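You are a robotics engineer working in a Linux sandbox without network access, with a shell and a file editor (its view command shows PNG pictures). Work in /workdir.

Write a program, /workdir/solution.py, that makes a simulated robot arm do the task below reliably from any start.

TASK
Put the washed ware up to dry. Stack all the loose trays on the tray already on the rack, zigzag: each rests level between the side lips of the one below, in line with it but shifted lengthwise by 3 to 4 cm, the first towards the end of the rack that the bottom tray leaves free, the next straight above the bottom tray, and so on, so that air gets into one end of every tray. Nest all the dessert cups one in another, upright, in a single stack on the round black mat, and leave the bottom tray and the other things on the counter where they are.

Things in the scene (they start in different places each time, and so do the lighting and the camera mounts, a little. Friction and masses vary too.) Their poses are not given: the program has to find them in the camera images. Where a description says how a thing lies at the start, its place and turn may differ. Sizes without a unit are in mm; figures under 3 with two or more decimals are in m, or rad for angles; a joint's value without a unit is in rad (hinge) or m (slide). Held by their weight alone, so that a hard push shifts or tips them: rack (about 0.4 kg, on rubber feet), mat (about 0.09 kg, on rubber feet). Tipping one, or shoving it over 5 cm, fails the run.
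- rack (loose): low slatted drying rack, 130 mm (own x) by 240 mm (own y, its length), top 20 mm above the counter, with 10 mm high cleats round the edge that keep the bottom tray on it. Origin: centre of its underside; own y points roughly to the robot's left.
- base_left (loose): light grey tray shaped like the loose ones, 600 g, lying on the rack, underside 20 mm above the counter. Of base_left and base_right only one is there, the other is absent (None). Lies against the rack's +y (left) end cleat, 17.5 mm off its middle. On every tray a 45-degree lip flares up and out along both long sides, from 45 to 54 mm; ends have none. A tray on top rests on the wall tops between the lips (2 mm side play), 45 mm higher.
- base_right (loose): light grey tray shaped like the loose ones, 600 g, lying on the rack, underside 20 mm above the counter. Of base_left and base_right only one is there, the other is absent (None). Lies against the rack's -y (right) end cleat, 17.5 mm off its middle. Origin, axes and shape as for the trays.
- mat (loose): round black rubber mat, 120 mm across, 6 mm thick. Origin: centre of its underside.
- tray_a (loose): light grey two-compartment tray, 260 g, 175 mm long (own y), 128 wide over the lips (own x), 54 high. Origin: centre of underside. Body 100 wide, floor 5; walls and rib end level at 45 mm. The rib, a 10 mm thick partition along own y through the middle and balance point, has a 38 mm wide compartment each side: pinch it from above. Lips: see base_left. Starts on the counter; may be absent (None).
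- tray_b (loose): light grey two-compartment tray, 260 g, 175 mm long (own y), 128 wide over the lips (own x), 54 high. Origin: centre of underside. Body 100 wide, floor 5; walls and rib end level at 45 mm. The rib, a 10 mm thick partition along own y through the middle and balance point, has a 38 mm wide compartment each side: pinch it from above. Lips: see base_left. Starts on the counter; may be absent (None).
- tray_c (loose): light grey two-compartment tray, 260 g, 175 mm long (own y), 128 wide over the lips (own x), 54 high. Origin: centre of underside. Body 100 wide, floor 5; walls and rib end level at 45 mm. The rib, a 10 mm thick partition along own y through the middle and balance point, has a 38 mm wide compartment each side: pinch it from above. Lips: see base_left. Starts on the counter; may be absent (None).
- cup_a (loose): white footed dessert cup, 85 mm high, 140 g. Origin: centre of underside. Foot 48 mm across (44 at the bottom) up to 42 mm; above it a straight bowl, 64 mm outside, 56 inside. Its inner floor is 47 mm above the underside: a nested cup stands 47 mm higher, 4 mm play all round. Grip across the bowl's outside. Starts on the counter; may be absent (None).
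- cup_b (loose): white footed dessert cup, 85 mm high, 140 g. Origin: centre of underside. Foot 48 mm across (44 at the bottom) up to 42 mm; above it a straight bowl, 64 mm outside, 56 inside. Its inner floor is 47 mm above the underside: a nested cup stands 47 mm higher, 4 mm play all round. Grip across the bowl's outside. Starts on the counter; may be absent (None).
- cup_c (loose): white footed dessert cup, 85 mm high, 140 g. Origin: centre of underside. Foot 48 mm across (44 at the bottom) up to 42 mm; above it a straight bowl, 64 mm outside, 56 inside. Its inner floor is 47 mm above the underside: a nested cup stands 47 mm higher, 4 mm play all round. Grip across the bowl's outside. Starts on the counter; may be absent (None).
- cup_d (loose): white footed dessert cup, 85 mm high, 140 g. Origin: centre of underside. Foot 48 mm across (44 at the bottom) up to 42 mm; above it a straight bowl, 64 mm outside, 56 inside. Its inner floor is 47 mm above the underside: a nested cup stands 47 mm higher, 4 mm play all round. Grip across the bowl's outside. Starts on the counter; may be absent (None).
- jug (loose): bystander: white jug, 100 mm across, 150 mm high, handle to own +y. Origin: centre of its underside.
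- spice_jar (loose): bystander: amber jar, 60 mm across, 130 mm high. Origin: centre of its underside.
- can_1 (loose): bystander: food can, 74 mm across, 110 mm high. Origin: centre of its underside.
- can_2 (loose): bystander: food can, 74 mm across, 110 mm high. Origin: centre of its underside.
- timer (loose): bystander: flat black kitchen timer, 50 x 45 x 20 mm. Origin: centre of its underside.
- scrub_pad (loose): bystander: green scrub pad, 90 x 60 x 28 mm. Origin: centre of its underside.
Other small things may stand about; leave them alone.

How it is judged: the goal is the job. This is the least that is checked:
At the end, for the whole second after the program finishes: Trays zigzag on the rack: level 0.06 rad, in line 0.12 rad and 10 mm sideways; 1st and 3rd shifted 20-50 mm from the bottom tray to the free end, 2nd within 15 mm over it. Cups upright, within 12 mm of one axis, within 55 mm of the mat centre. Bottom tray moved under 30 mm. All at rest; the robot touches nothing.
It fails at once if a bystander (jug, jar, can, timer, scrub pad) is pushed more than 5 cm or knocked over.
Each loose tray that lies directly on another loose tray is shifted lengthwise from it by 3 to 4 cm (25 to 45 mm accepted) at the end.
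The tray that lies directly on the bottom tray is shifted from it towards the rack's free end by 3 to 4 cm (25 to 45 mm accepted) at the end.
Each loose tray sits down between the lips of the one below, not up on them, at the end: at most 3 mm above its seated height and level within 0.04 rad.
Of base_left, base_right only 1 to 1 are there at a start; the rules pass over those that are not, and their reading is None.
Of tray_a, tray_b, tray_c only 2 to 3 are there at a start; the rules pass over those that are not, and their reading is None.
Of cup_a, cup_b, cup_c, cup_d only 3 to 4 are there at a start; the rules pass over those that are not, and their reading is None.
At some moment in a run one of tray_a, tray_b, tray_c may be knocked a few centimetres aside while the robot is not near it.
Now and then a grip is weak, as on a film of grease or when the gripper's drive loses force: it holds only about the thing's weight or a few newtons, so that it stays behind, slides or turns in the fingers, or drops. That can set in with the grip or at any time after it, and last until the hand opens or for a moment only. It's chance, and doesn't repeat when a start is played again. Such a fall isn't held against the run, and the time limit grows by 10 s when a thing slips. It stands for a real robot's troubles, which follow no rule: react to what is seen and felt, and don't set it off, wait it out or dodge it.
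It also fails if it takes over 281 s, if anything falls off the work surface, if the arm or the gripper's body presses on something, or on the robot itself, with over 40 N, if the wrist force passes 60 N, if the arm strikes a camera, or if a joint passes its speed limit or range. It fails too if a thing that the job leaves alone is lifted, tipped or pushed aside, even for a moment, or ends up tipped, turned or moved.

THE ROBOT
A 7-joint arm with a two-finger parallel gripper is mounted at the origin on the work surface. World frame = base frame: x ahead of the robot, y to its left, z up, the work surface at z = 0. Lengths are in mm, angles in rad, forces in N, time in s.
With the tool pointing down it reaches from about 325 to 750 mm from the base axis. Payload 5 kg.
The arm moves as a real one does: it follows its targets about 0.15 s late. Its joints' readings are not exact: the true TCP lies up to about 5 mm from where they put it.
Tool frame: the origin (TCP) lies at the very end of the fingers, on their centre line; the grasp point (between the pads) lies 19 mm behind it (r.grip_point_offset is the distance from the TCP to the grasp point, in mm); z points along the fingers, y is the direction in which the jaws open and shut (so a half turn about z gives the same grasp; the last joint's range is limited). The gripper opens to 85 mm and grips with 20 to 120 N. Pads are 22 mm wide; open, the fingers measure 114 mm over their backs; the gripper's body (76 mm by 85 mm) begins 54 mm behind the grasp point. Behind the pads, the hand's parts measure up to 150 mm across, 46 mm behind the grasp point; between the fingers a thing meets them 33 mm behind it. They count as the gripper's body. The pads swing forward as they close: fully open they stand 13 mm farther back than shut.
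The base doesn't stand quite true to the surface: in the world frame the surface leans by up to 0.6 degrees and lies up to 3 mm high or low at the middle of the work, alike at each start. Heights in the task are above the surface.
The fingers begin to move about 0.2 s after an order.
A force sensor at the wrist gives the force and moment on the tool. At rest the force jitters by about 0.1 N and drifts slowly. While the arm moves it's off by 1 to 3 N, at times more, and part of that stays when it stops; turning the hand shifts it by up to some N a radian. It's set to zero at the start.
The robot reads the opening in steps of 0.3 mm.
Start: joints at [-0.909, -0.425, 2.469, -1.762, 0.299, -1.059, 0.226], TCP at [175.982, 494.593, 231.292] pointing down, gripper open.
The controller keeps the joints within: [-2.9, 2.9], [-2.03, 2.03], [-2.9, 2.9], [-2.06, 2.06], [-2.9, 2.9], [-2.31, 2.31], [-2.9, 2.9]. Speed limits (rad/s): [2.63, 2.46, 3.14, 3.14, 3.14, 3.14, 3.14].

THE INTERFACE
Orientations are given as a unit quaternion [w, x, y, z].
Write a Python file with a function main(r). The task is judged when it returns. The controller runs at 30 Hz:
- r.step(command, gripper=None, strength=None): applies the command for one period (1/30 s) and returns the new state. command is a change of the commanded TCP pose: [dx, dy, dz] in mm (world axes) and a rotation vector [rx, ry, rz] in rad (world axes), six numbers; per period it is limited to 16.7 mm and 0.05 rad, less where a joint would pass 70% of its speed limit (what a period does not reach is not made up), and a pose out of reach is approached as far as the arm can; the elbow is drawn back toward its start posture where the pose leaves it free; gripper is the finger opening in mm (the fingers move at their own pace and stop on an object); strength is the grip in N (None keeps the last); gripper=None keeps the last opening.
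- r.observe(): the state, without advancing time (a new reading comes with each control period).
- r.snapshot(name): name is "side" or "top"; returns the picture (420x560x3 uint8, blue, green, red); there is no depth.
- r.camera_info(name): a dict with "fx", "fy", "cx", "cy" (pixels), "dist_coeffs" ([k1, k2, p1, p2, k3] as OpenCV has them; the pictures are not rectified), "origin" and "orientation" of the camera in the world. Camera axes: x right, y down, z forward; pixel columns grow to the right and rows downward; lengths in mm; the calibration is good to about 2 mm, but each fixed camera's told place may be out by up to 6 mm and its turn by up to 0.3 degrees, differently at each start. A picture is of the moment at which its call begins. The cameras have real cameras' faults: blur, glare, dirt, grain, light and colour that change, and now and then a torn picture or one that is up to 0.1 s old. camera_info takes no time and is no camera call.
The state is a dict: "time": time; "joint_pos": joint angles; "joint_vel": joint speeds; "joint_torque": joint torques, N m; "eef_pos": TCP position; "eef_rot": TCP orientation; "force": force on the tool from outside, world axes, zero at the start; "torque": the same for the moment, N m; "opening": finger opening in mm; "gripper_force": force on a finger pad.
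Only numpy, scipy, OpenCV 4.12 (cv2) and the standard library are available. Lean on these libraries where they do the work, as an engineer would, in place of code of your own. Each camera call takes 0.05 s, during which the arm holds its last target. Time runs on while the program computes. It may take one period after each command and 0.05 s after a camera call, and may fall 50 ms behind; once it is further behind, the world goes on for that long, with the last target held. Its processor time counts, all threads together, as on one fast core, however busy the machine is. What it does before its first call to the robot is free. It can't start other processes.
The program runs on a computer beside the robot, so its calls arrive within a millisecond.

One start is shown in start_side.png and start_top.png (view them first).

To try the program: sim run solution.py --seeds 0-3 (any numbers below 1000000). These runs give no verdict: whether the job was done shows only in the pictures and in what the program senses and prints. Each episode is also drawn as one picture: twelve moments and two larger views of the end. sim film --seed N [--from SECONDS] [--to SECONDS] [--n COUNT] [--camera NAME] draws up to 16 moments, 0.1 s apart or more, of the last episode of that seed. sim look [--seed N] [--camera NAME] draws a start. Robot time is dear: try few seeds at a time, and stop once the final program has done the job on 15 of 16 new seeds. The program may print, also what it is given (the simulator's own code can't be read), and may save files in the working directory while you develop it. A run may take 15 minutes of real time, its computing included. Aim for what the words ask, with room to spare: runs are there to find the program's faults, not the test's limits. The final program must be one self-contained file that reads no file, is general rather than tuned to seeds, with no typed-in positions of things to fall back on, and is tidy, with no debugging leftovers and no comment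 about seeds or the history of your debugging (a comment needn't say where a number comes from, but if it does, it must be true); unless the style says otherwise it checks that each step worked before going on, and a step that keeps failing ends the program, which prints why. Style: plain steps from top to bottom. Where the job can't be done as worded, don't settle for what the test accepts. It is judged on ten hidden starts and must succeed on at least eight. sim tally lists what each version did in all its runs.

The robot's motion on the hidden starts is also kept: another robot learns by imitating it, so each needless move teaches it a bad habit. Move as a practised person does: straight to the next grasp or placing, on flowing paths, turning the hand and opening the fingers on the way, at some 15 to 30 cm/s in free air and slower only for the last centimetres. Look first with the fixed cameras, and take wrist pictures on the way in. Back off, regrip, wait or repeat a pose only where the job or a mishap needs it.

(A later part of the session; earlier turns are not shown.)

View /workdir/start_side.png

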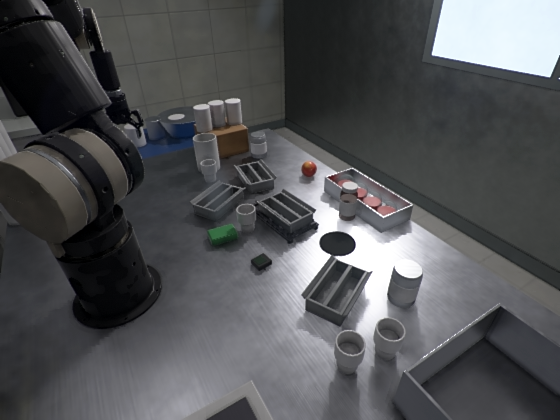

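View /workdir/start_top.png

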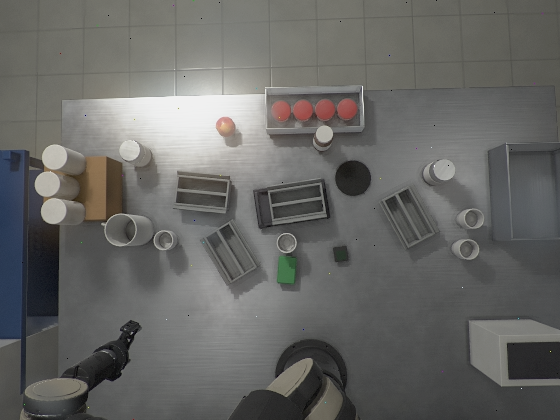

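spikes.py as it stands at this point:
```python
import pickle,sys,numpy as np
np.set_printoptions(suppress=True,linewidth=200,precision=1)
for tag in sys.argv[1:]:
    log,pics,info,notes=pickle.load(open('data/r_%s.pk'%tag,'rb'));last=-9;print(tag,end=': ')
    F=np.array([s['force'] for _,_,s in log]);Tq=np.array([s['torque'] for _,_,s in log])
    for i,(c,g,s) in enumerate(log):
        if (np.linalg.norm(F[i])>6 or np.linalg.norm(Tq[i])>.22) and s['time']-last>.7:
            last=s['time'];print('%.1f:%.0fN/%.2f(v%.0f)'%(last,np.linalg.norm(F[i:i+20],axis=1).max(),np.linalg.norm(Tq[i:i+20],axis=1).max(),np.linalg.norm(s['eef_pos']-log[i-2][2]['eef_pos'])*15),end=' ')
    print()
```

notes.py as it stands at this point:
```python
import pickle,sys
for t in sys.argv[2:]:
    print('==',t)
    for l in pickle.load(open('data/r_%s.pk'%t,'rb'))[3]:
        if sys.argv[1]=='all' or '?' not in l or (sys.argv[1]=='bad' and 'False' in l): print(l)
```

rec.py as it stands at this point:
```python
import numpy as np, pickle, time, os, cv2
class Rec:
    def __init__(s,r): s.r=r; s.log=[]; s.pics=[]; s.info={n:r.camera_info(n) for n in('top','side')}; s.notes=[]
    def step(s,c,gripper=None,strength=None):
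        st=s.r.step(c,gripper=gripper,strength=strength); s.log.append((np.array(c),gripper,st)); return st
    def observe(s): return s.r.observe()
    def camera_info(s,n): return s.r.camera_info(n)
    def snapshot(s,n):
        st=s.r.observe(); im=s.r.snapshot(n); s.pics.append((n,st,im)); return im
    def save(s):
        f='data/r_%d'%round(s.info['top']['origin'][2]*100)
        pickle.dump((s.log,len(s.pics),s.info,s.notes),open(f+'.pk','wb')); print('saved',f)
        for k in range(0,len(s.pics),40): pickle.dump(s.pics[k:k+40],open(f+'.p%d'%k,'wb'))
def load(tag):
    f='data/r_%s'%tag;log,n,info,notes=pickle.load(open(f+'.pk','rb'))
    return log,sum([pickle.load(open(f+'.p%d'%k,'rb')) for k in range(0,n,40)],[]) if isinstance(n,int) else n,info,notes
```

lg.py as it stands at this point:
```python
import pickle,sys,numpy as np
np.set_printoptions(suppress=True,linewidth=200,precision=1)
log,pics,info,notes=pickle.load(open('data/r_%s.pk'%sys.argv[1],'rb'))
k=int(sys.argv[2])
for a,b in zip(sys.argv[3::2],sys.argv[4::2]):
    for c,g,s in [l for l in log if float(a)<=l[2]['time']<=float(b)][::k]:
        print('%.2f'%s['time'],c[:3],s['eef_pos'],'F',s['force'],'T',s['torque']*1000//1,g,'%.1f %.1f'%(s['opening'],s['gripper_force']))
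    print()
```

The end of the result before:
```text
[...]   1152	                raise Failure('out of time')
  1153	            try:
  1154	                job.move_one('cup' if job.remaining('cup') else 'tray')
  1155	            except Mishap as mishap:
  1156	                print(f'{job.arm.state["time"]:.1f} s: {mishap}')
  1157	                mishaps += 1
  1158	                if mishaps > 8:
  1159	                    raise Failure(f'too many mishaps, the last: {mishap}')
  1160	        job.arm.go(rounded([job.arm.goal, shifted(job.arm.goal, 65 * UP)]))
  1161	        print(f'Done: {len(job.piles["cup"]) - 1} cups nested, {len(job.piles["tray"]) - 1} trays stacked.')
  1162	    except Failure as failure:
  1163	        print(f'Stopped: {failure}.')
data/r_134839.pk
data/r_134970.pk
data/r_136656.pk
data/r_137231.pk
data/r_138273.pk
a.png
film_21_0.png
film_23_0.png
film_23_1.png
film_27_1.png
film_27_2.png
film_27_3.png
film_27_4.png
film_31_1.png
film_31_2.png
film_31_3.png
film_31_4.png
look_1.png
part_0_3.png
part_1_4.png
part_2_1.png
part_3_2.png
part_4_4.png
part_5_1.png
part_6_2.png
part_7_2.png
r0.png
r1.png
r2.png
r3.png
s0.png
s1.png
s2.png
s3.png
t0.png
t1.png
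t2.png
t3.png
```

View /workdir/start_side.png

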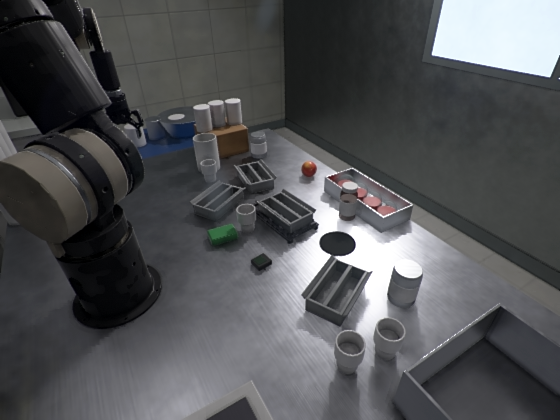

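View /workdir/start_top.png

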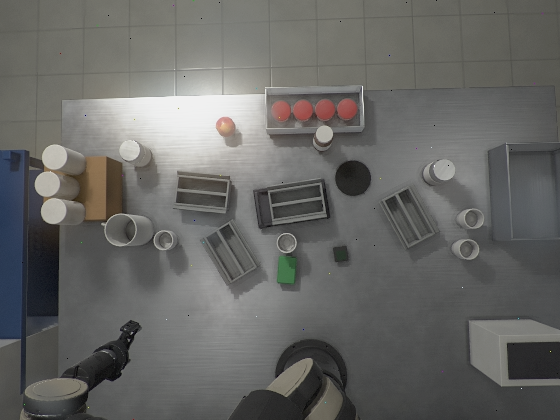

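```bash
cd /workdir && ls -la /tmp/cases.pk; cp solution.py v6.py; OMP_NUM_THREADS=1 python3 replay.py 134839 134970 138273 137231 | grep -c . ; python3 - <<'E'
import pickle,numpy as np,solution as S
np.set_printoptions(suppress=True,precision=1,linewidth=200)
C=pickle.load(open('/tmp/cases.pk','rb'))
print(len(C))
for tag,tm,t,v,o,seen in C:
    if t.kind=='tray' and o is False: print(tag,'%.1f'%tm,v.name,t.pos,seen.pos-t.pos,'%.2f %.2f'%(seen.score,seen.shown))
E
```

View /workdir/pics/a.png

```text
-rw-r--r-- 1 agent agent 423840788 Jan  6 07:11 /tmp/cases.pk
115
306
134839 50.4 top [592.4  65.4  67.1] [  2.1 -30.5   0. ] 0.63 1.00
134839 50.4 side [592.4  65.4  67.1] [-4.3 42.6  0. ] 0.64 1.00
134839 50.4 top [592.4  65.4  67.1] [  2.1 -30.5   0. ] 0.62 1.00
134839 59.2 side [596.5  29.8  22. ] [-0.9  1.7  0. ] 0.67 0.45
134839 59.2 side [596.5  29.8  22. ] [-6.1 39.9  0. ] 0.73 0.45
134970 56.3 side [645.4  31.9  67.9] [ 3.5 -4.9  0. ] 0.80 0.52
134970 56.3 side [645.4  31.9  67.9] [ 3.  -4.8  0. ] 0.79 0.52
134970 68.5 top [ 680.4 -189.1    2.6] [-24.5  13.   -0. ] 0.39 1.00
134970 68.5 side [ 680.4 -189.1    2.6] [-26.8   5.9   0. ] 0.55 1.00
134970 68.5 top [ 680.4 -189.1    2.6] [-24.5  13.    0. ] 0.41 1.00
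134970 70.8 side [645.5  31.6  67.5] [ 4.2 -8.6  0. ] 0.67 0.42
134970 70.8 side [645.5  31.6  67.5] [ 4.6 -7.5  0. ] 0.86 0.41
138273 31.6 side [588.5 351.8   1.7] [0.6 0.  0. ] 0.68 1.00
138273 31.6 side [588.5 351.8   1.7] [ 0.2 -0.1  0. ] 0.54 1.00
138273 46.8 side [564.2 417.7   0.6] [19.8 34.8 -0. ] 0.85 1.00
138273 46.8 side [564.2 417.7   0.6] [20.3 35.9 -0. ] 0.77 1.00
138273 54.0 side [595.9  98.7  66.9] [-2.3  4.8  0. ] 0.59 0.56
138273 54.0 side [595.9  98.7  66.9] [-2.5 -8.3  0. ] 0.65 0.56
138273 62.9 side [ 579.2 -173.2    2.5] [-36.8 -21.7   0. ] 0.98 0.91
138273 62.9 side [ 579.2 -173.2    2.5] [-37.1 -21.3   0. ] 0.95 0.91
138273 68.3 side [596.3  98.3  66.8] [-1.4 -3.2  0. ] 0.65 0.46
137231 37.3 side [534.2 -41.3  21.5] [ 0.9 -0.1  0. ] 0.68 0.73
137231 37.3 side [534.2 -41.3  21.5] [ 0.9 -0.1  0. ] 0.68 0.73
```

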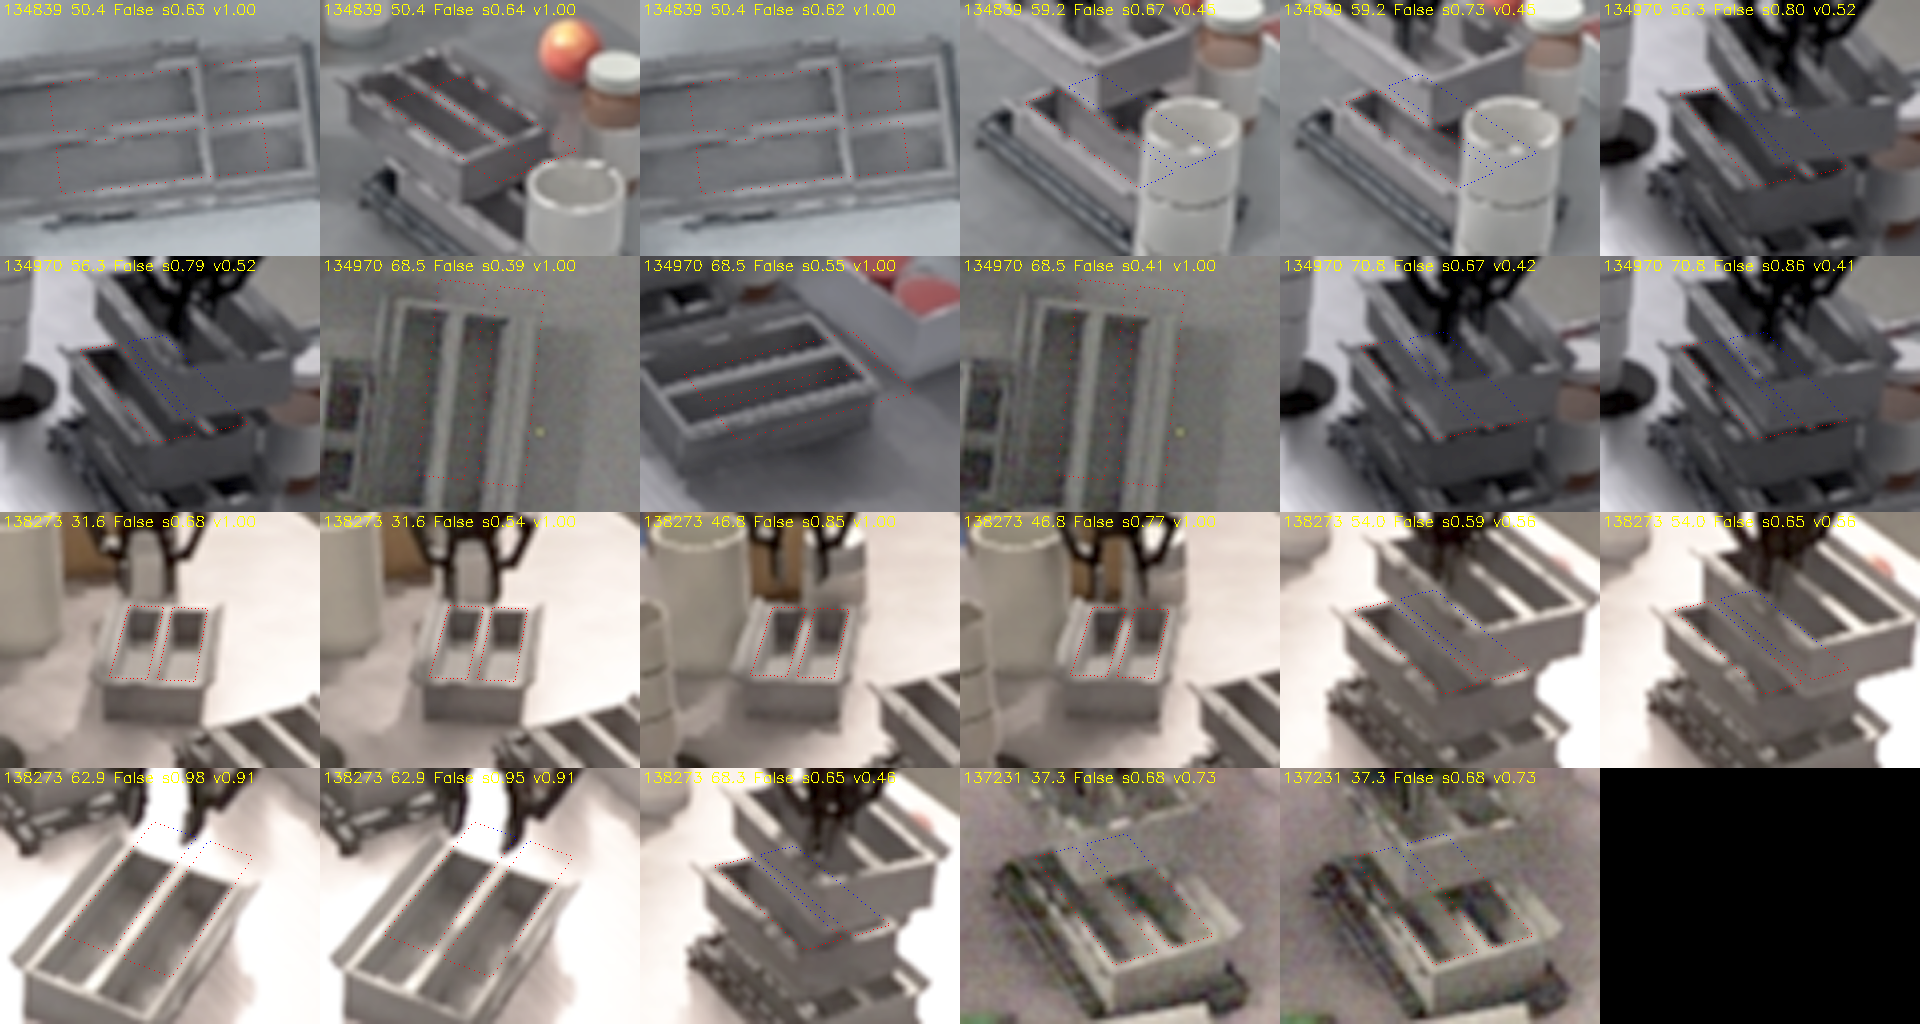

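```bash
cd /workdir && cat out.txt | head -30; python3 spikes.py 134839 134970 138273 137231; python3 notes.py x 134839 137231 134970 | grep -v "^.*took"
```

```text
seed 1: ran (75.81 s, 1.01 s of it while the program computed)
  peaks (forces smoothed over 0.04 s; joint_speed as a share of its limit): {'wrist_N': 27.11, 'joint_speed': 0.67}
  printed:
    50.7 s: the pile of trays has been disturbed
    Done: 4 cups nested, 2 trays stacked.
    AUDIT (0 0.0 0.000 s0.00 v0.00) (35 1.1 -0.014 s0.97 v0.27) (-1 0.2 -0.004 s0.97 v1.00) cups [-0.8  0.1  6. ] [-0.   0.2 52.8] [  0.7   0.2 100.1] [  1.    0.5 147.2] [0.7 0.5 0. ] 0.57
    saved data/r_134839.pk
seed 2: stopped at 173.51 s: the program stopped with an error, or used up its computing time (173.51 s, 1.86 s of it while the program computed)
  peaks (forces smoothed over 0.04 s; joint_speed as a share of its limit): {'wrist_N': 52.76, 'joint_speed': 0.67}
  printed:
    Traceback (most recent call last):
      File "/workdir/dev.py", line 42, in main
        finally: r.notes=L; r.save()
                            ~~~~~~^^
      File "/workdir/rec.py", line 11, in save
        f='data/%s_%d.pk'%(tag,round(s.info['top']['origin'][2]*100)); pickle.dump((s.log,s.pics,s.info,s.notes),open(f,'wb')); print('saved',f)
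                                                                       ~~~~~~~~~~~^^^^^^^^^^^^^^^^^^^^^^^^^^^^^^^^^^^^^^^^^^^^
    OSError: [Errno 27] File too large
    56.9 s: the pile of trays has been disturbed
    71.4 s: the pile of trays has been disturbed
    79.9 s: the tray would not go down
    93.6 s: the pile of trays has been disturbed
    107.5 s: the pile of trays has been disturbed
    115.8 s: the tray would not go down
    130.6 s: the pile of trays has been disturbed
    150.6 s: the pile of trays has been disturbed
    173.5 s: the pile of trays has been disturbed
    Stopped: too many mishaps, the last: the pile of trays has been disturbed.
seed 3: stopped at 75.63 s: the program stopped with an error, or used up its computing time (75.63 s, 1.45 s of it while the program computed)
  peaks (forces smoothed over 0.04 s; joint_speed as a share of its limit): {'wrist_N': 29.42, 'joint_speed': 0.67}
134839: 6.6:26N/0.93(v2) 9.6:28N/1.17(v4) 13.7:12N/0.39(v5) 17.8:23N/0.98(v4) 22.4:28N/0.92(v2) 26.5:12N/0.79(v5) 32.1:13N/0.54(v7) 37.4:10N/0.40(v4) 42.5:5N/0.68(v8) 45.9:19N/0.51(v3) 50.3:12N/0.34(v2) 58.4:6N/0.61(v6) 61.2:24N/0.79(v4) 65.6:12N/0.37(v1) 69.4:7N/0.24(v2) 
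134970: 7.0:21N/0.54(v2) 11.8:19N/0.90(v3) 16.0:17N/0.36(v4) 19.9:16N/0.74(v4) 24.4:26N/0.63(v1) 28.7:13N/0.65(v3) 34.2:13N/0.27(v2) 39.8:16N/0.53(v4) 45.4:9N/0.52(v2) 49.8:7N/0.38(v3) 54.3:7N/0.49(v5) 60.6:3N/0.38(v4) 68.5:10N/0.40(v1) 74.6:35N/1.03(v15) 76.1:53N/1.46(v21) 77.6:52N/1.47(v15) 79.1:60N/1.70(v14) 81.6:55N/1.74(v9) 83.1:47N/1.34(v13) 90.9:7N/0.32(v2) 97.3:32N/0.61(v6) 104.7:7N/0.33(v1) 110.6:60N/1.71(v19) 112.1:66N/2.21(v21) 113.5:65N/1.90(v16) 115.0:66N/2.17(v22) 117.5:56N/1.60(v12) 119.0:60N/1.82(v15) 120.5:66N/2.04(v16) 127.9:7N/0.30(v2) 134.4:35N/0.93(v5) 141.8:7N/0.32(v2) 145.6:3N/0.23(v2) 150.2:9N/1.57(v2) 159.4:5N/0.47(v8) 163.3:2N/0.51(v11) 170.7:7N/0.31(v1) 
138273: 7.1:16N/0.71(v6) 12.8:30N/1.60(v5) 16.5:24N/0.73(v1) 20.3:26N/0.28(v5) 24.8:22N/0.61(v2) 29.2:26N/0.62(v4) 40.3:7N/0.28(v3) 44.0:3N/0.39(v4) 51.2:5N/0.32(v2) 57.7:8N/0.45(v7) 66.4:8N/0.40(v2) 70.4:3N/0.38(v1) 
137231: 6.7:14N/0.46(v4) 11.3:14N/0.67(v4) 15.8:16N/0.88(v6) 20.1:16N/0.58(v4) 25.7:16N/0.61(v5) 30.8:28N/0.46(v7) 35.0:7N/0.37(v7) 39.0:6N/0.29(v7) 43.5:12N/0.26(v2) 47.5:4N/0.29(v3) 51.8:10N/0.44(v1) 55.8:7N/0.43(v4) 
== 134839
0.0 REACH cup [ 449.5 -323.2    1.6] [0.0, 0.0, 0.0]
6.2 lower None [-0.3  0.4  3.9]
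8.0 see_grip False [ -0.7   0.  -45.3] 0.00
9.6 lower [-3.2  2.8 23.1] [0.1 0.1 0.1]
10.1 REACH cup [ 547.7 -437.     2.1] [0.0, 0.0, 0.0]
13.2 lower None [-0.1  0.3  3. ]
15.4 see_grip False [  1.1  -0.1 -44.5] 0.00
17.9 lower [-1.7  0.6 18.1] [ 0.1 -0.1 -0.8]
18.3 REACH cup [454.8 127.7   0.7] [0.0, 0.0, 0.0]
22.0 lower None [-0.5 -0.1  3.3]
24.5 see_grip False [  0.7  -0.2 -43.8] 0.00
26.5 lower [-1.5 -0.2 10.7] [ 0.1 -0.1  0.8]
26.9 REACH cup [433.9 473.4   0.3] [0.0, 0.0, 0.0]
31.6 lower None [-0.5 -0.   3.2]
35.3 see_grip False [ -0.8  -0.1 -45.2] 0.00
37.4 lower [-0.   1.   9.3] [ 0.1 -0.3  0.7]
37.8 REACH tray [624.5 266.9   1.6] [1.67, 0.0, 0.0]
42.0 lower None [-0.7  0.3  3.9]
44.1 see_grip False [ -0.2   0.  -18.4] 0.00
45.9 lower [-2.1 -0.3  8.2] [ 0.1 -0.1  0.2]
46.3 REACH tray [417.2 290.2   0.7] [2.67, 0.0, 0.0]
49.8 lower None [-0.3 -0.1  3.6]
50.4 LOSE tray [592.4  65.4  67.1]
50.7 RECOGNISE False False
53.4 ADOPT tray [584.5 114.4  67.2] [1.69, 0.0, 0.0] 0.96
53.4 RECOGNISE True True
53.4 REACH tray [584.5 114.4  67.2] [1.69, 0.0, 0.0]
57.9 lower None [-0.4  0.3  3.7]
59.2 see_grip False [  0.8   0.2 -17.5] 0.00
59.2 LOSE tray [596.5  29.8  22. ]
61.2 lower [-2.3 -0.5 11.1] [0.2 0.  0.3]
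61.6 REACH tray [414.2 289.3   0.8] [2.67, 0.0, -0.0]
65.2 lower None [-0.3 -0.2  4.2]
67.8 see_grip False [ -3.    0.  -18.1] 0.00
69.4 lower [-1.8 -0.1  7. ] [ 0.1 -0.1  0.7]
== 137231
0.0 REACH cup [ 543.3 -360.3    2.2] [0.0, 0.0, 0.0]
6.3 lower None [-0.2  0.2  3.4]
9.6 see_grip False [ -0.5  -0.1 -45.2] 0.00
11.3 lower [-2.6  0.1 12. ] [ 0.   0.1 -0.3]
11.8 REACH cup [452.4 493.8   0.6] [0.0, 0.0, 0.0]
15.4 lower None [-0.6 -0.   3.3]
18.0 see_grip False [  1.3   0.  -44.2] 0.00
20.1 lower [-2.6 -0.  15. ] [0.  0.4 0.6]
20.5 REACH cup [ 356.6 -450.2    1.6] [0.0, 0.0, 0.0]
25.2 lower None [-0.6 -0.1  3.4]
29.1 see_grip False [ -0.9   0.  -45.7] 0.00
30.8 lower [-1.3 -0.9 29. ] [0.3 0.  2.1]
31.2 REACH tray [488.1 253.    1.2] [0.69, 0.0, 0.0]
34.5 lower None [-0.8 -0.   4.1]
37.3 see_grip False [  1.4   0.2 -17. ] 0.00
37.3 LOSE tray [534.2 -41.3  21.5]
39.0 lower [-0.4  0.8  4.4] [-0.1  0.   1.6]
39.4 REACH tray [ 419.2 -211.5    1.2] [2.84, 0.0, 0.0]
43.0 lower None [-0.6  0.4  3.4]
45.7 see_grip False [  0.7   0.  -18.2] 0.00
47.5 lower [-0.7  0.5  5.1] [0.1 0.  0.2]
47.9 REACH tray [ 673.5 -215.6    2. ] [0.76, 0.0, 0.0]
51.3 lower None [-0.5  0.2  2.8]
53.9 see_grip False [ -0.8   0.  -17.7] 0.00
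55.8 lower [-0.7  0.3  5.1] [ 0.1  0.  -0.7]
== 134970
```

```bash
cd /workdir && cat > pl.py <<'E'
import pickle,sys,numpy as np,cv2
# strip plots: z, Fz, Tx, Ty, gripper force
def strip(tag,a,b):
    log=pickle.load(open('data/r_%s.pk'%tag,'rb'))[0];s=[l[2] for l in log if a<=l[2]['time']<=b]
    t=np.array([x['time'] for x in s]);im=np.full((240,480,3),255,np.uint8);X=(t-a)/(b-a)*480
    z=np.array([x['eef_pos'][2] for x in s]);F=np.array([x['force'] for x in s]);T=np.array([x['torque'] for x in s])
    for y in range(0,240,20):im[y]=225
    for v,c in(((z-z.min())*4,(0,0,0)),(F[:,2]*4,(0,0,255)),(T[:,0]*200+80,(255,0,0)),(T[:,1]*200+80,(0,160,0)),(np.array([x['gripper_force'] for x in s])*4,(200,0,200))):
        cv2.polylines(im,[np.c_[X,220-v].astype(np.int32)],False,c,1,cv2.LINE_AA)
    cv2.putText(im,'%s %.1f-%.1f'%(tag,a,b),(200,14),0,.45,(0,0,0));im[:,0]=0;im[0]=0;return im
A=sys.argv[1:];o=[strip(A[i],float(A[i+1])-2,float(A[i+1])+.6) for i in range(0,len(A),2)];o+=[o[0]*0]*(-len(o)%3)
cv2.imwrite('pics/a.png',np.vstack([np.hstack(o[i:i+3]) for i in range(0,len(o),3)]))
E
python3 pl.py 134839 45.9 134839 61.2 134839 69.4 137231 39 137231 47.5 137231 55.8 134970 49.8 134970 60.6 134970 74.6 134970 76.1 134970 97.3 134970 110.6; python3 lg.py 134970 3 67.6 75
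```

View /workdir/pics/a.png

```text
67.62 [-0.   0.1 -1.5] [ 398.3 -242.    41.1] F [-0.3 -0.2  0.3] T [-7.  4. -3.] 33 32.9 0.0
67.72 [-0.   0.  -1.4] [ 398.  -241.5   36.1] F [-0.1 -0.3  0. ] T [-15.   0.  -7.] 33 32.9 0.0
67.83 [ 0.  -0.  -1.2] [ 397.7 -241.    31.3] F [-0.3 -0.3 -0.5] T [-5. -3. -4.] 33 32.9 0.0
67.92 [ 0.  -0.  -0.8] [ 397.6 -240.9   27.2] F [0.3 0.3 0.1] T [-3. -5.  3.] 33 32.9 0.0
68.03 [ 0.  -0.  -0.5] [ 397.6 -240.9   24. ] F [-0.1 -0.  -0. ] T [-1. -7.  2.] 33 32.9 0.0
68.12 [ 0.  -0.  -0.1] [ 397.7 -240.9   21.9] F [-0.1 -0.3  0.3] T [-6. -1. -4.] 33 32.9 0.0
68.22 [ 0. -0.  0.] [ 397.9 -241.1   21. ] F [-0.  -0.2  0.1] T [-4.  0. -7.] 0 32.9 0.0
68.38 [ 0. -0. -0.] [ 398.1 -241.4   20.9] F [-0.1 -0.3 -0. ] T [-12.  -3.  -5.] 0 27.0 0.0
68.47 [ 0. -0. -0.] [ 398.2 -241.5   20.9] F [-0.1 -0.2  0. ] T [-5.  0.  0.] 0 12.3 0.0
68.78 [-0.  -0.   0.3] [ 398.2 -241.6   20.9] F [0.2 1.4 9.2] T [-58.  26. -10.] 0 9.7 21.3
68.88 [-0.   0.   1.6] [ 398.2 -241.6   21. ] F [-0.6 -0.5  2.8] T [-290.  202.   -3.] 0 9.7 20.0
68.97 [0.  0.  3.7] [ 397.4 -240.9   22.2] F [-0.1 -0.5 -1.6] T [-113.   24.  -15.] 0 9.7 19.0
69.08 [0.2 0.  5.7] [ 395.9 -239.    27.6] F [-0.1 -0.5 -3.3] T [-2. -4.  5.] 0 9.7 22.2
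69.17 [0.9 0.9 6. ] [ 394.4 -237.9   39.7] F [-0.4  0.4 -3.7] T [ 8. 26. -7.] 0 9.7 22.2
69.28 [2.5 2.5 4.8] [ 395.5 -238.1   57.8] F [-1.  -0.4 -1.7] T [-31.  36.  -2.] 0 9.7 22.2
69.38 [4.3 4.2 4.3] [ 401.3 -236.7   77.1] F [-1.4  0.4 -2.1] T [-77.  49. -11.] 0 9.7 22.2
69.47 [5.4 5.2 4.6] [ 410.9 -229.6   92.9] F [-0.8 -1.  -2.3] T [-71.  47.  -8.] 0 9.7 22.2
69.58 [5.8 5.5 4.9] [ 424.1 -216.6  105.9] F [-0.7 -0.2 -2.6] T [-41.  31.  -2.] 0 9.7 22.2
69.67 [5.8 5.6 4.9] [ 440.3 -200.1  118.8] F [-0.9 -0.9 -1.4] T [ 1.  7. -1.] 0 9.7 22.2
69.78 [5.8 5.6 4.8] [ 457.7 -183.1  132.9] F [ 0.4 -0.2 -2.4] T [  2.  -1. -12.] 0 9.7 22.2
69.88 [5.9 5.7 3.6] [ 475.1 -166.2  147.5] F [ 0.1  0.8 -4.1] T [ 6. -2.  0.] 0 9.7 22.2
69.97 [6.2 6.  1.7] [ 493.  -149.4  161.2] F [-0.6 -0.3 -2.2] T [-4. 10.  0.] 0 9.7 22.2
70.08 [6.4 6.2 0.7] [ 511.8 -132.4  171.6] F [-0.5  0.6 -1.7] T [  0.  -3. -10.] 0 9.7 22.2
70.17 [6.4 6.2 0.6] [ 530.7 -114.6  176.8] F [-0.3  0.8 -1.2] T [-3. -3. -1.] 0 9.7 22.2
70.28 [6.4 6.2 0.6] [549.4 -96.2 178.4] F [ 0.   1.  -2.1] T [1. 9. 0.] 0 9.7 22.2
70.38 [5.8 5.6 0.5] [568.3 -77.8 179.1] F [-0.5  0.1 -1. ] T [ 6. -6.  1.] 0 9.7 22.2
70.47 [4.7 4.5 0.4] [586.7 -59.9 179.8] F [ 0.8  0.2 -2.6] T [ 14. -35.   2.] 0 9.7 22.2
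70.58 [3.6 3.4 0.2] [603.  -43.1 180.1] F [ 0.2  0.3 -2.1] T [ 23. -48.   5.] 0 9.7 22.2
70.67 [ 2.6  2.6 -0.4] [615.8 -29.2 179.9] F [-0.3 -0.6 -2.1] T [ 34. -49.  -2.] 0 9.7 22.2
70.78 [ 1.8  1.8 -1.1] [625.8 -19.1 179.5] F [ 0.6  0.8 -1.8] T [ 30. -40.   2.] 0 9.7 22.2
71.08 [ 1.1  1.1 -1.5] [639.2  -6.7 173.7] F [ 0.1  0.2 -3. ] T [8. 1. 0.] 0 9.7 22.2
71.17 [ 0.6  0.6 -1. ] [641.1  -8.4 175.1] F [-0.1 -0.5 -2.3] T [-38.  19.  -2.] 0 9.7 22.2
71.28 [ 0.2  0.4 -0.6] [644.1  -7.4 175.1] F [ 0.1 -0.1 -1.8] T [-24. -20.   3.] 0 9.7 22.2
71.38 [-0.   0.2 -0.3] [645.1  -4.1 171.2] F [-0.1 -0.1 -2.4] T [  1. -17.   0.] 0 9.7 22.2
71.47 [ 0.  -0.   0.2] [644.6  -1.8 166.7] F [-0.2  0.8 -2.8] T [15. -4.  4.] 0 9.7 22.2
71.58 [ 0.  -0.1  1.7] [644.4  -0.8 165. ] F [ 0.2  0.2 -2.9] T [ -1. -10.   3.] 0 9.7 22.2
71.67 [-0.1 -0.2  3.7] [644.7  -0.8 167.6] F [-0.3  0.7 -2.9] T [15. -8.  7.] 0 9.7 22.2
71.78 [-0.7 -0.8  4. ] [644.9  -1.6 175.2] F [-0.3  1.  -2.4] T [-5. -2.  1.] 0 9.7 22.2
71.88 [-2.  -1.9  2.1] [644.3  -2.6 186.9] F [-0.   0.7 -2.4] T [  2. -21.  10.] 0 9.7 22.2
71.97 [-3.4 -3.3  0. ] [641.8  -5.4 197.8] F [ 1.5  2.3 -1.6] T [  86. -110.    2.] 0 9.7 22.2
72.08 [-4.7 -4.5 -1.1] [634.5 -12.2 202.8] F [ 1.2  0.3 -1.8] T [ 42. -48.   7.] 0 9.7 22.2
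72.17 [-5.8 -5.6 -1.5] [623.3 -22.6 202. ] F [ 0.9  0.2 -0.9] T [ 47. -49.   2.] 0 9.7 22.2
72.28 [-6.3 -6.  -1.7] [608.2 -37.5 198.2] F [ 0.8  0.  -1.5] T [ 26. -29.  -2.] 0 9.7 22.2
72.38 [-6.3 -6.  -1.7] [590.7 -55.7 194. ] F [1.  0.1 0.2] T [  9. -20.   1.] 0 9.7 22.2
72.47 [-6.3 -6.  -1.7] [572.2 -74.9 190.1] F [ 0.5  0.7 -2.3] T [-17.   2.   1.] 0 9.7 22.2
72.58 [-6.1 -5.9 -1.9] [553.6 -93.7 185.8] F [-0.4  1.1 -2.8] T [6. 3. 4.] 0 9.7 22.2
72.67 [-4.9 -4.8 -2.4] [ 534.9 -112.2  180.6] F [-0.1 -0.4 -2.6] T [-7. 10. -6.] 0 9.7 22.2
72.78 [-3.6 -3.5 -2.6] [ 517.7 -130.1  175. ] F [-1.3 -0.7 -2.4] T [-37.  54.  -7.] 0 9.7 22.2
72.88 [-3.3 -3.3 -2.8] [ 504.1 -144.2  168.5] F [-1.3 -1.  -3.3] T [-65.  43.  -2.] 0 9.7 22.2
72.97 [-3.6 -3.5 -3.1] [ 493.3 -154.   160.3] F [ 0.1 -0.4 -2.3] T [-6.  7. -8.] 0 9.7 22.2
73.08 [-3.9 -3.8 -3.4] [ 483.  -162.8  150.6] F [ 0.8  0.1 -3. ] T [ 26. -20.   5.] 0 9.7 22.2
73.17 [-4.5 -4.3 -3.8] [ 471.6 -173.7  140.4] F [ 0.5  0.1 -1.5] T [18. -7. -3.] 0 9.7 22.2
73.28 [-4.9 -4.8 -4.2] [ 459.2 -186.4  130. ] F [-0.2 -0.3 -2.1] T [  9. -18.  -5.] 0 9.7 22.2
73.38 [-4.5 -4.4 -4. ] [ 445.5 -200.4  119.1] F [ 0.7 -0.6 -1.7] T [-8. -9. -1.] 0 9.7 22.2
73.47 [-3.2 -3.2 -3.6] [ 431.4 -213.9  107.4] F [-1.5 -0.6 -2.1] T [-33.  25. -10.] 0 9.7 22.2
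73.58 [-1.8 -1.8 -3.6] [ 419.4 -224.7   95.7] F [ 0.1 -0.  -2.4] T [-34.  48.  -5.] 0 9.7 22.2
73.67 [-0.7 -0.7 -3.3] [ 411.1 -232.5   84.4] F [-0.8 -0.9 -2.3] T [-64.  37.  -7.] 0 9.7 22.2
73.78 [-0.2 -0.2 -2.6] [ 406.3 -236.5   73.4] F [-0.2 -1.1 -2.2] T [-26.  41.   1.] 0 9.7 22.2
73.92 [-0.1  0.  -2.2] [ 403.3 -237.4   60. ] F [-0.4 -0.2 -2.5] T [ 2. 44.  1.] 0 9.7 22.2
74.03 [-0.1  0.  -2.2] [ 404.1 -237.3   54.4] F [-0.1 -0.1 -2. ] T [ -1. -22.   0.] 0 9.7 22.2
74.12 [-0.1  0.  -2.1] [ 403.9 -238.2   48.7] F [ 0.  -0.7 -1.9] T [-21.  -7.   0.] 0 9.7 22.2
74.22 [-0.1  0.1 -1.6] [ 403.2 -238.    41.8] F [-0.1 -0.1 -2.4] T [-11.  -1.  -6.] 0 9.7 22.2
74.33 [-0.  -0.  -1.1] [ 402.5 -236.6   34.9] F [-0.3  0.3 -2.5] T [ -8. -14.  -6.] 0 9.7 22.2
74.42 [ 0.  -0.1 -0.7] [ 402.  -235.7   29.7] F [ 0.2 -0.4 -2.5] T [-3. -2.  7.] 0 9.7 22.2
74.53 [ 0.  -0.1 -0.4] [ 402.1 -236.    26.9] F [-0.4 -0.2 -2.6] T [-3. -4. -5.] 0 9.7 22.2
74.62 [ 0.  -0.  -0.3] [ 402.4 -236.9   26. ] F [-0.7  1.   4.3] T [-91. 303. -38.] 0 9.7 23.4
74.72 [-0.   0.   0.4] [ 402.7 -237.6   25.8] F [-1.1  4.3 24.1] T [556. 364. -14.] 0 9.7 26.1
74.83 [-0.  0.  1.] [ 402.9 -237.6   26.3] F [-0.2 -0.1 -1.3] T [-77. 123.   1.] 0 9.7 22.5
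74.92 [-0.  0.  1.] [ 402.3 -236.9   27.7] F [-0.7  0.1 -2.4] T [-16.  12. -16.] 0 9.7 22.2
```

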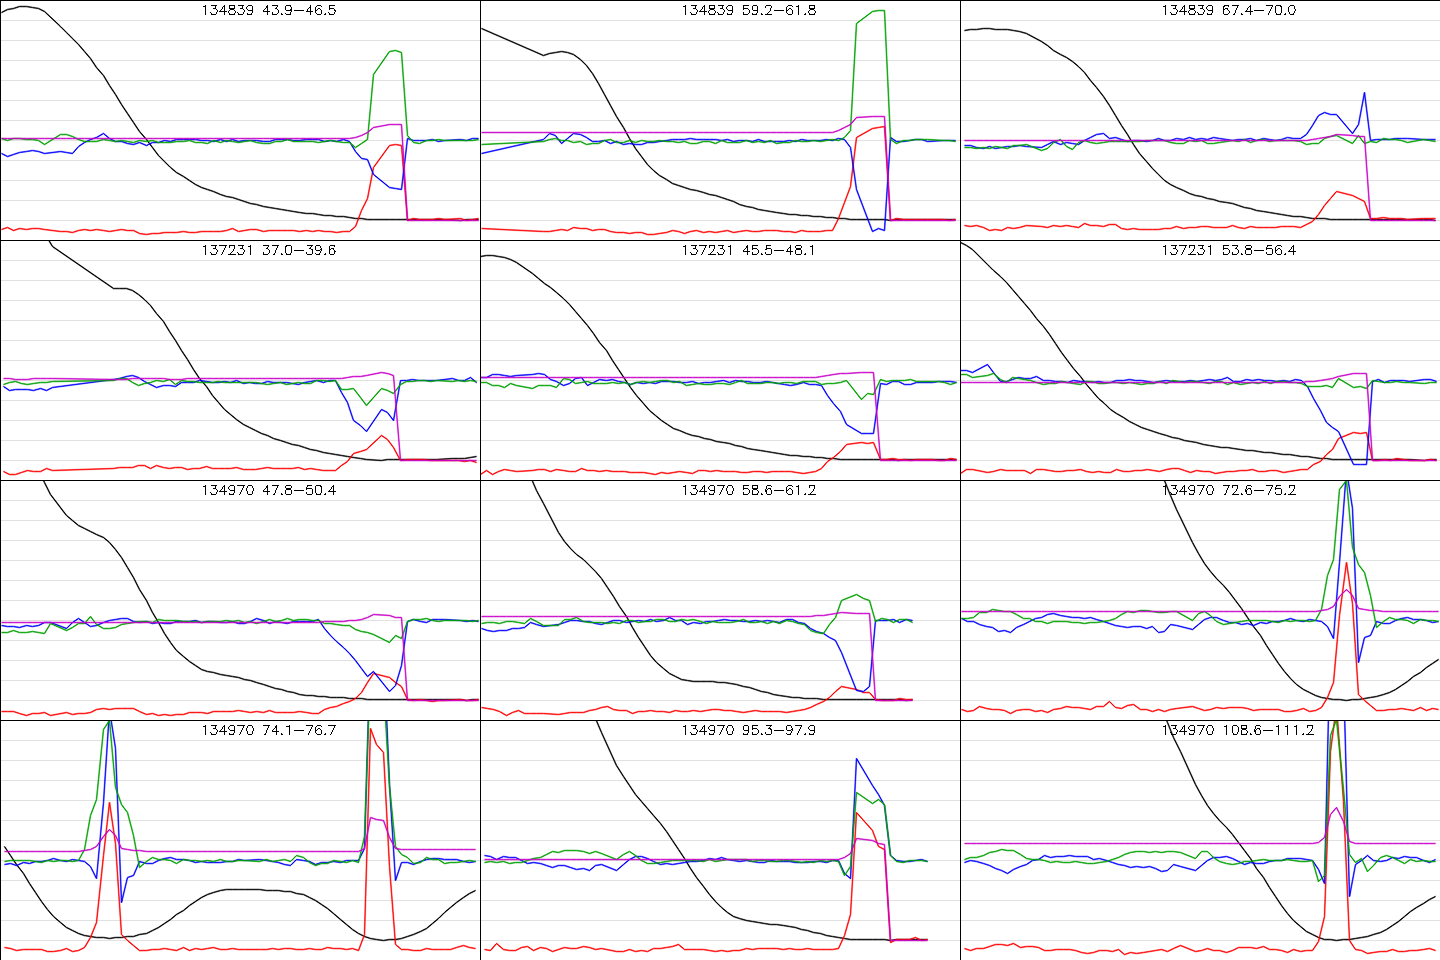

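```bash
cd /workdir && python3 - <<'E'
from rec import load
import numpy as np,cv2
np.set_printoptions(suppress=True,precision=1,linewidth=200)
log,pics,info,_=load('134970')
for a in (74.7,76.2,77.7,79.2,81.7,83.2,90.9,97.4,104.7,110.7,112.2,115.1,117.6,120.6,127.9,134.5):
    s=min(log,key=lambda l:abs(l[2]['time']-a))[2];print(a,s['eef_pos'],s['force'],s['torque']*1000,s['eef_rot'].round(3).tolist())
print([(n,round(s['time'],1)) for n,s,_ in pics][-60:])
E
```

```bash
cd /workdir && sim film --seed 2 --from 74.4 --to 86 --n 6 --camera side
```

```text
74.7 [ 402.7 -237.5   25.8] [-2.8  5.3 34.5] [755.9 695.9 -15.5] [0.0, 0.999, -0.045, 0.0]
76.2 [ 404.6 -234.    25.4] [-2.   3.  18.4] [377.8 368.2 -10.3] [-0.0, 0.999, -0.045, -0.001]
77.7 [ 407.7 -232.2   25.2] [-2.7  3.2 23.8] [411.2 626.8   5.6] [0.0, 0.999, -0.045, -0.0]
79.2 [ 409.9 -229.5   25.2] [-0.5 -0.  -0.1] [-120.9  137.8   -9.8] [0.0, 0.999, -0.045, -0.0]
81.7 [ 402.6 -237.5   25. ] [-3.3  3.7 24. ] [462.4 787.6 -46.2] [0.001, 0.999, -0.045, 0.0]
83.2 [ 406.2 -237.    25.1] [-0.5  0.2 -1.2] [-49.9 117.3 -25.9] [0.0, 0.999, -0.045, 0.0]
90.9 [ 405.1 -236.9   22.4] [-0.7  0.5  5.7] [-200.5  155.3    2.9] [0.0, 0.999, -0.045, 0.001]
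97.4 [ 401.6 -237.2   22.4] [-2.   4.  27.4] [373.8 282.7 -13.3] [0.0, 0.999, -0.045, -0.0]
104.7 [ 402.1 -237.6   21.4] [-0.9  0.7  5.2] [-200.9  191.4  -23.7] [0.0, 0.999, -0.045, 0.0]
110.7 [ 401.8 -237.7   26.9] [-0.3 -0.5 -0.1] [-183.7   28.7   -7.5] [0.001, 0.999, -0.045, 0.0]
112.2 [ 402.8 -233.6   26.2] [-0.4 -0.5 -0.7] [-153.1   52.8   -1.5] [-0.0, 0.999, -0.045, -0.0]
115.1 [ 408.4 -230.5   25.8] [-3.9  4.  27.8] [552.2 801.5  -0.1] [0.0, 0.999, -0.045, -0.001]
117.6 [ 401.8 -237.9   25.7] [-4.1  4.3 28.1] [637.4 783.9 -33.5] [0.001, 0.999, -0.045, 0.0]
120.6 [ 405.9 -231.9   25.5] [-5.3  5.6 42.6] [872.1 996.2  -1.4] [-0.0, 0.999, -0.045, -0.001]
127.9 [ 406.5 -231.9   22.6] [-0.8  0.3  5.2] [-187.1  154.6   -3.3] [0.0, 0.999, -0.045, 0.001]
134.5 [ 402.  -237.4   22.5] [-2.8  6.2 33.7] [785.8 490.4 -20.3] [0.0, 0.999, -0.045, -0.0]
[('top', 49.8), ('side', 50.2), ('side', 52.3), ('top', 54.0), ('side', 54.3), ('side', 56.3), ('side', 56.3), ('side', 56.4), ('side', 56.4), ('side', 58.9), ('top', 60.6), ('top', 60.9), ('top', 61.0), ('top', 61.0), ('side', 61.1), ('side', 61.1), ('side', 61.2), ('top', 64.1), ('top', 64.2), ('top', 64.2), ('side', 64.3), ('side', 64.3), ('side', 64.4), ('side', 66.5), ('top', 68.3), ('side', 68.5), ('top', 68.6), ('top', 68.6), ('top', 68.7), ('side', 70.8), ('side', 70.9), ('side', 70.9), ('side', 71.0), ('side', 73.8), ('side', 75.4), ('side', 76.9), ('side', 78.4), ('side', 79.9), ('side', 80.6), ('side', 82.4), ('top', 83.2), ('top', 83.5), ('top', 83.6), ('top', 83.6), ('side', 83.7), ('side', 83.7), ('side', 83.8), ('top', 86.2), ('top', 86.2), ('top', 86.3), ('side', 86.3), ('side', 86.4), ('side', 86.5), ('top', 86.5), ('top', 86.5), ('top', 86.6), ('side', 86.7), ('side', 86.7), ('side', 86.8), ('side', 88.9)]
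```

```text
picture: /workdir/pics/part_8_2.png
```

```bash
cd /workdir && python3 - <<'E'
from rec import load
import numpy as np,cv2,solution as S
np.set_printoptions(suppress=True,precision=1,linewidth=200)
log,pics,info,_=load('134970')
out=[]
for n,s,im in pics:
    if n=='side' and any(abs(s['time']-a)<.06 for a in (66.5,68.5,70.8,73.8,75.4,76.9,78.4,82.4,83.7,86.3)):
        v=S.View(n,info[n],[im],np.zeros(6),None,[]);u=v.project(s['eef_pos'])
        c=cv2.resize(cv2.getRectSubPix(im,(120,100),tuple(u)),None,fx=4,fy=4,interpolation=cv2.INTER_CUBIC);c=(255*(c/255.)**.6).astype(np.uint8)
        cv2.putText(c,'%.1f z%.0f'%(s['time'],s['eef_pos'][2]),(2,14),0,.5,(0,255,255));cv2.circle(c,(240,200),2,(0,0,255),-1);out.append(c)
out=out[:12];out+=[out[0]*0]*(-len(out)%4)
cv2.imwrite('pics/a.png',np.vstack([np.hstack(out[i:i+4]) for i in range(0,len(out),4)]))
E
python3 lg.py 134970 1 104.5 105.4 | cut -c1-130
```

View /workdir/pics/a.png

```text
104.51 [ 0. -0. -0.] [ 402.  -237.4   21.4] F [-0.2 -0.1 -0.2] T [-13.   3.   0.] 0 31.5 0.0
104.54 [ 0. -0. -0.] [ 402.  -237.4   21.4] F [-0.1 -0.1 -0.3] T [  3.  -6. -10.] 0 27.0 0.0
104.58 [ 0. -0. -0.] [ 402.1 -237.5   21.4] F [-0.3  0.2  0.1] T [-2.  1. -9.] 0 22.1 0.0
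104.61 [ 0. -0. -0.] [ 402.1 -237.4   21.4] F [-0.2  0.1  0.3] T [-7. 10. -1.] 0 17.3 0.0
104.64 [ 0. -0. -0.] [ 402.1 -237.5   21.4] F [-0.2 -0.1 -0.1] T [-10.   1. -10.] 0 12.3 0.0
104.67 [ 0. -0. -0.] [ 402.1 -237.5   21.4] F [-1.2  0.7  6.5] T [-241.  180.   -8.] 0 9.7 21.5
104.71 [ 0. -0. -0.] [ 402.1 -237.6   21.4] F [-0.9  0.7  5.2] T [-201.  191.  -24.] 0 9.7 21.4
104.79 [-0.   0.   0.3] [ 402.2 -237.7   21.5] F [-0.8  1.   5. ] T [-124.  145.   -7.] 0 9.7 21.3
104.83 [-0.   0.   0.6] [ 402.2 -237.6   21.4] F [-0.8  1.3  5.1] T [-122.  147.  -15.] 0 9.7 21.3
104.86 [-0.  0.  1.] [ 402.2 -237.6   21.4] F [-0.7  1.1  4.9] T [-142.  157.  -24.] 0 9.7 21.3
104.89 [-0.   0.   1.6] [ 402.2 -237.7   21.5] F [-1.  -0.2  2.1] T [-277.  182.  -22.] 0 9.7 20.9
104.92 [-0.   0.   2.2] [ 402.2 -237.7   21.7] F [ 0.1 -0.4 -2.3] T [-41. -14.  -4.] 0 9.7 20.1
104.96 [-0.  0.  3.] [ 401.9 -237.4   22. ] F [ 0.  -0.2 -3.2] T [-37. -40.  -7.] 0 9.7 20.1
104.99 [0.  0.  3.7] [ 401.4 -236.9   22.7] F [-0.6  0.2 -2.7] T [-15.   3. -16.] 0 9.7 20.1
105.03 [ 0.  -0.   4.4] [ 400.9 -236.3   23.9] F [-0.5  0.5 -3.3] T [-7.  9.  2.] 0 9.7 20.1
105.06 [0.1 0.  5.1] [ 400.7 -235.8   25.7] F [-0.6 -0.1 -3.6] T [-6.  6. -7.] 0 9.7 20.1
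105.09 [0.2 0.1 5.7] [ 400.6 -235.3   28.3] F [-0.1  0.1 -3.7] T [ 5. -3. -3.] 0 9.7 20.1
105.12 [0.4 0.2 6.1] [ 400.7 -235.1   31.7] F [-0.4  0.6 -3.6] T [21.  4. -4.] 0 9.7 20.1
105.16 [0.6 0.6 6.1] [ 400.9 -235.    36. ] F [-0.3 -0.3 -4.4] T [ 17.   1. -11.] 0 9.7 20.1
105.19 [0.9 0.9 6. ] [ 401.2 -235.2   41.1] F [-0.7  0.1 -4.6] T [  5.  -1. -16.] 0 9.7 20.1
105.22 [1.4 1.3 5.7] [ 401.7 -235.5   46.9] F [-0.9  0.5 -3.9] T [-5. 13. -8.] 0 9.7 20.1
105.26 [2.  1.9 5.3] [ 402.5 -235.8   53.2] F [ 0.1  0.5 -3.6] T [-25.  22.  -2.] 0 9.7 20.1
105.29 [2.6 2.5 4.8] [ 403.5 -236.    59.8] F [ 0.1 -0.4 -3.4] T [-33.  31.  -8.] 0 9.7 20.1
105.33 [3.2 3.1 4.5] [ 405.  -235.9   66.5] F [-0.9 -1.1 -2.7] T [-51.  37.   2.] 0 9.7 20.1
105.36 [3.8 3.6 4.3] [ 406.8 -235.4   73. ] F [-0.7 -1.6 -2.8] T [-62.  47. -11.] 0 9.7 20.1
105.39 [4.3 4.2 4.3] [ 409.1 -234.4   79.2] F [-1.6 -0.6 -2.7] T [-64.  55. -11.] 0 9.7 20.1
```

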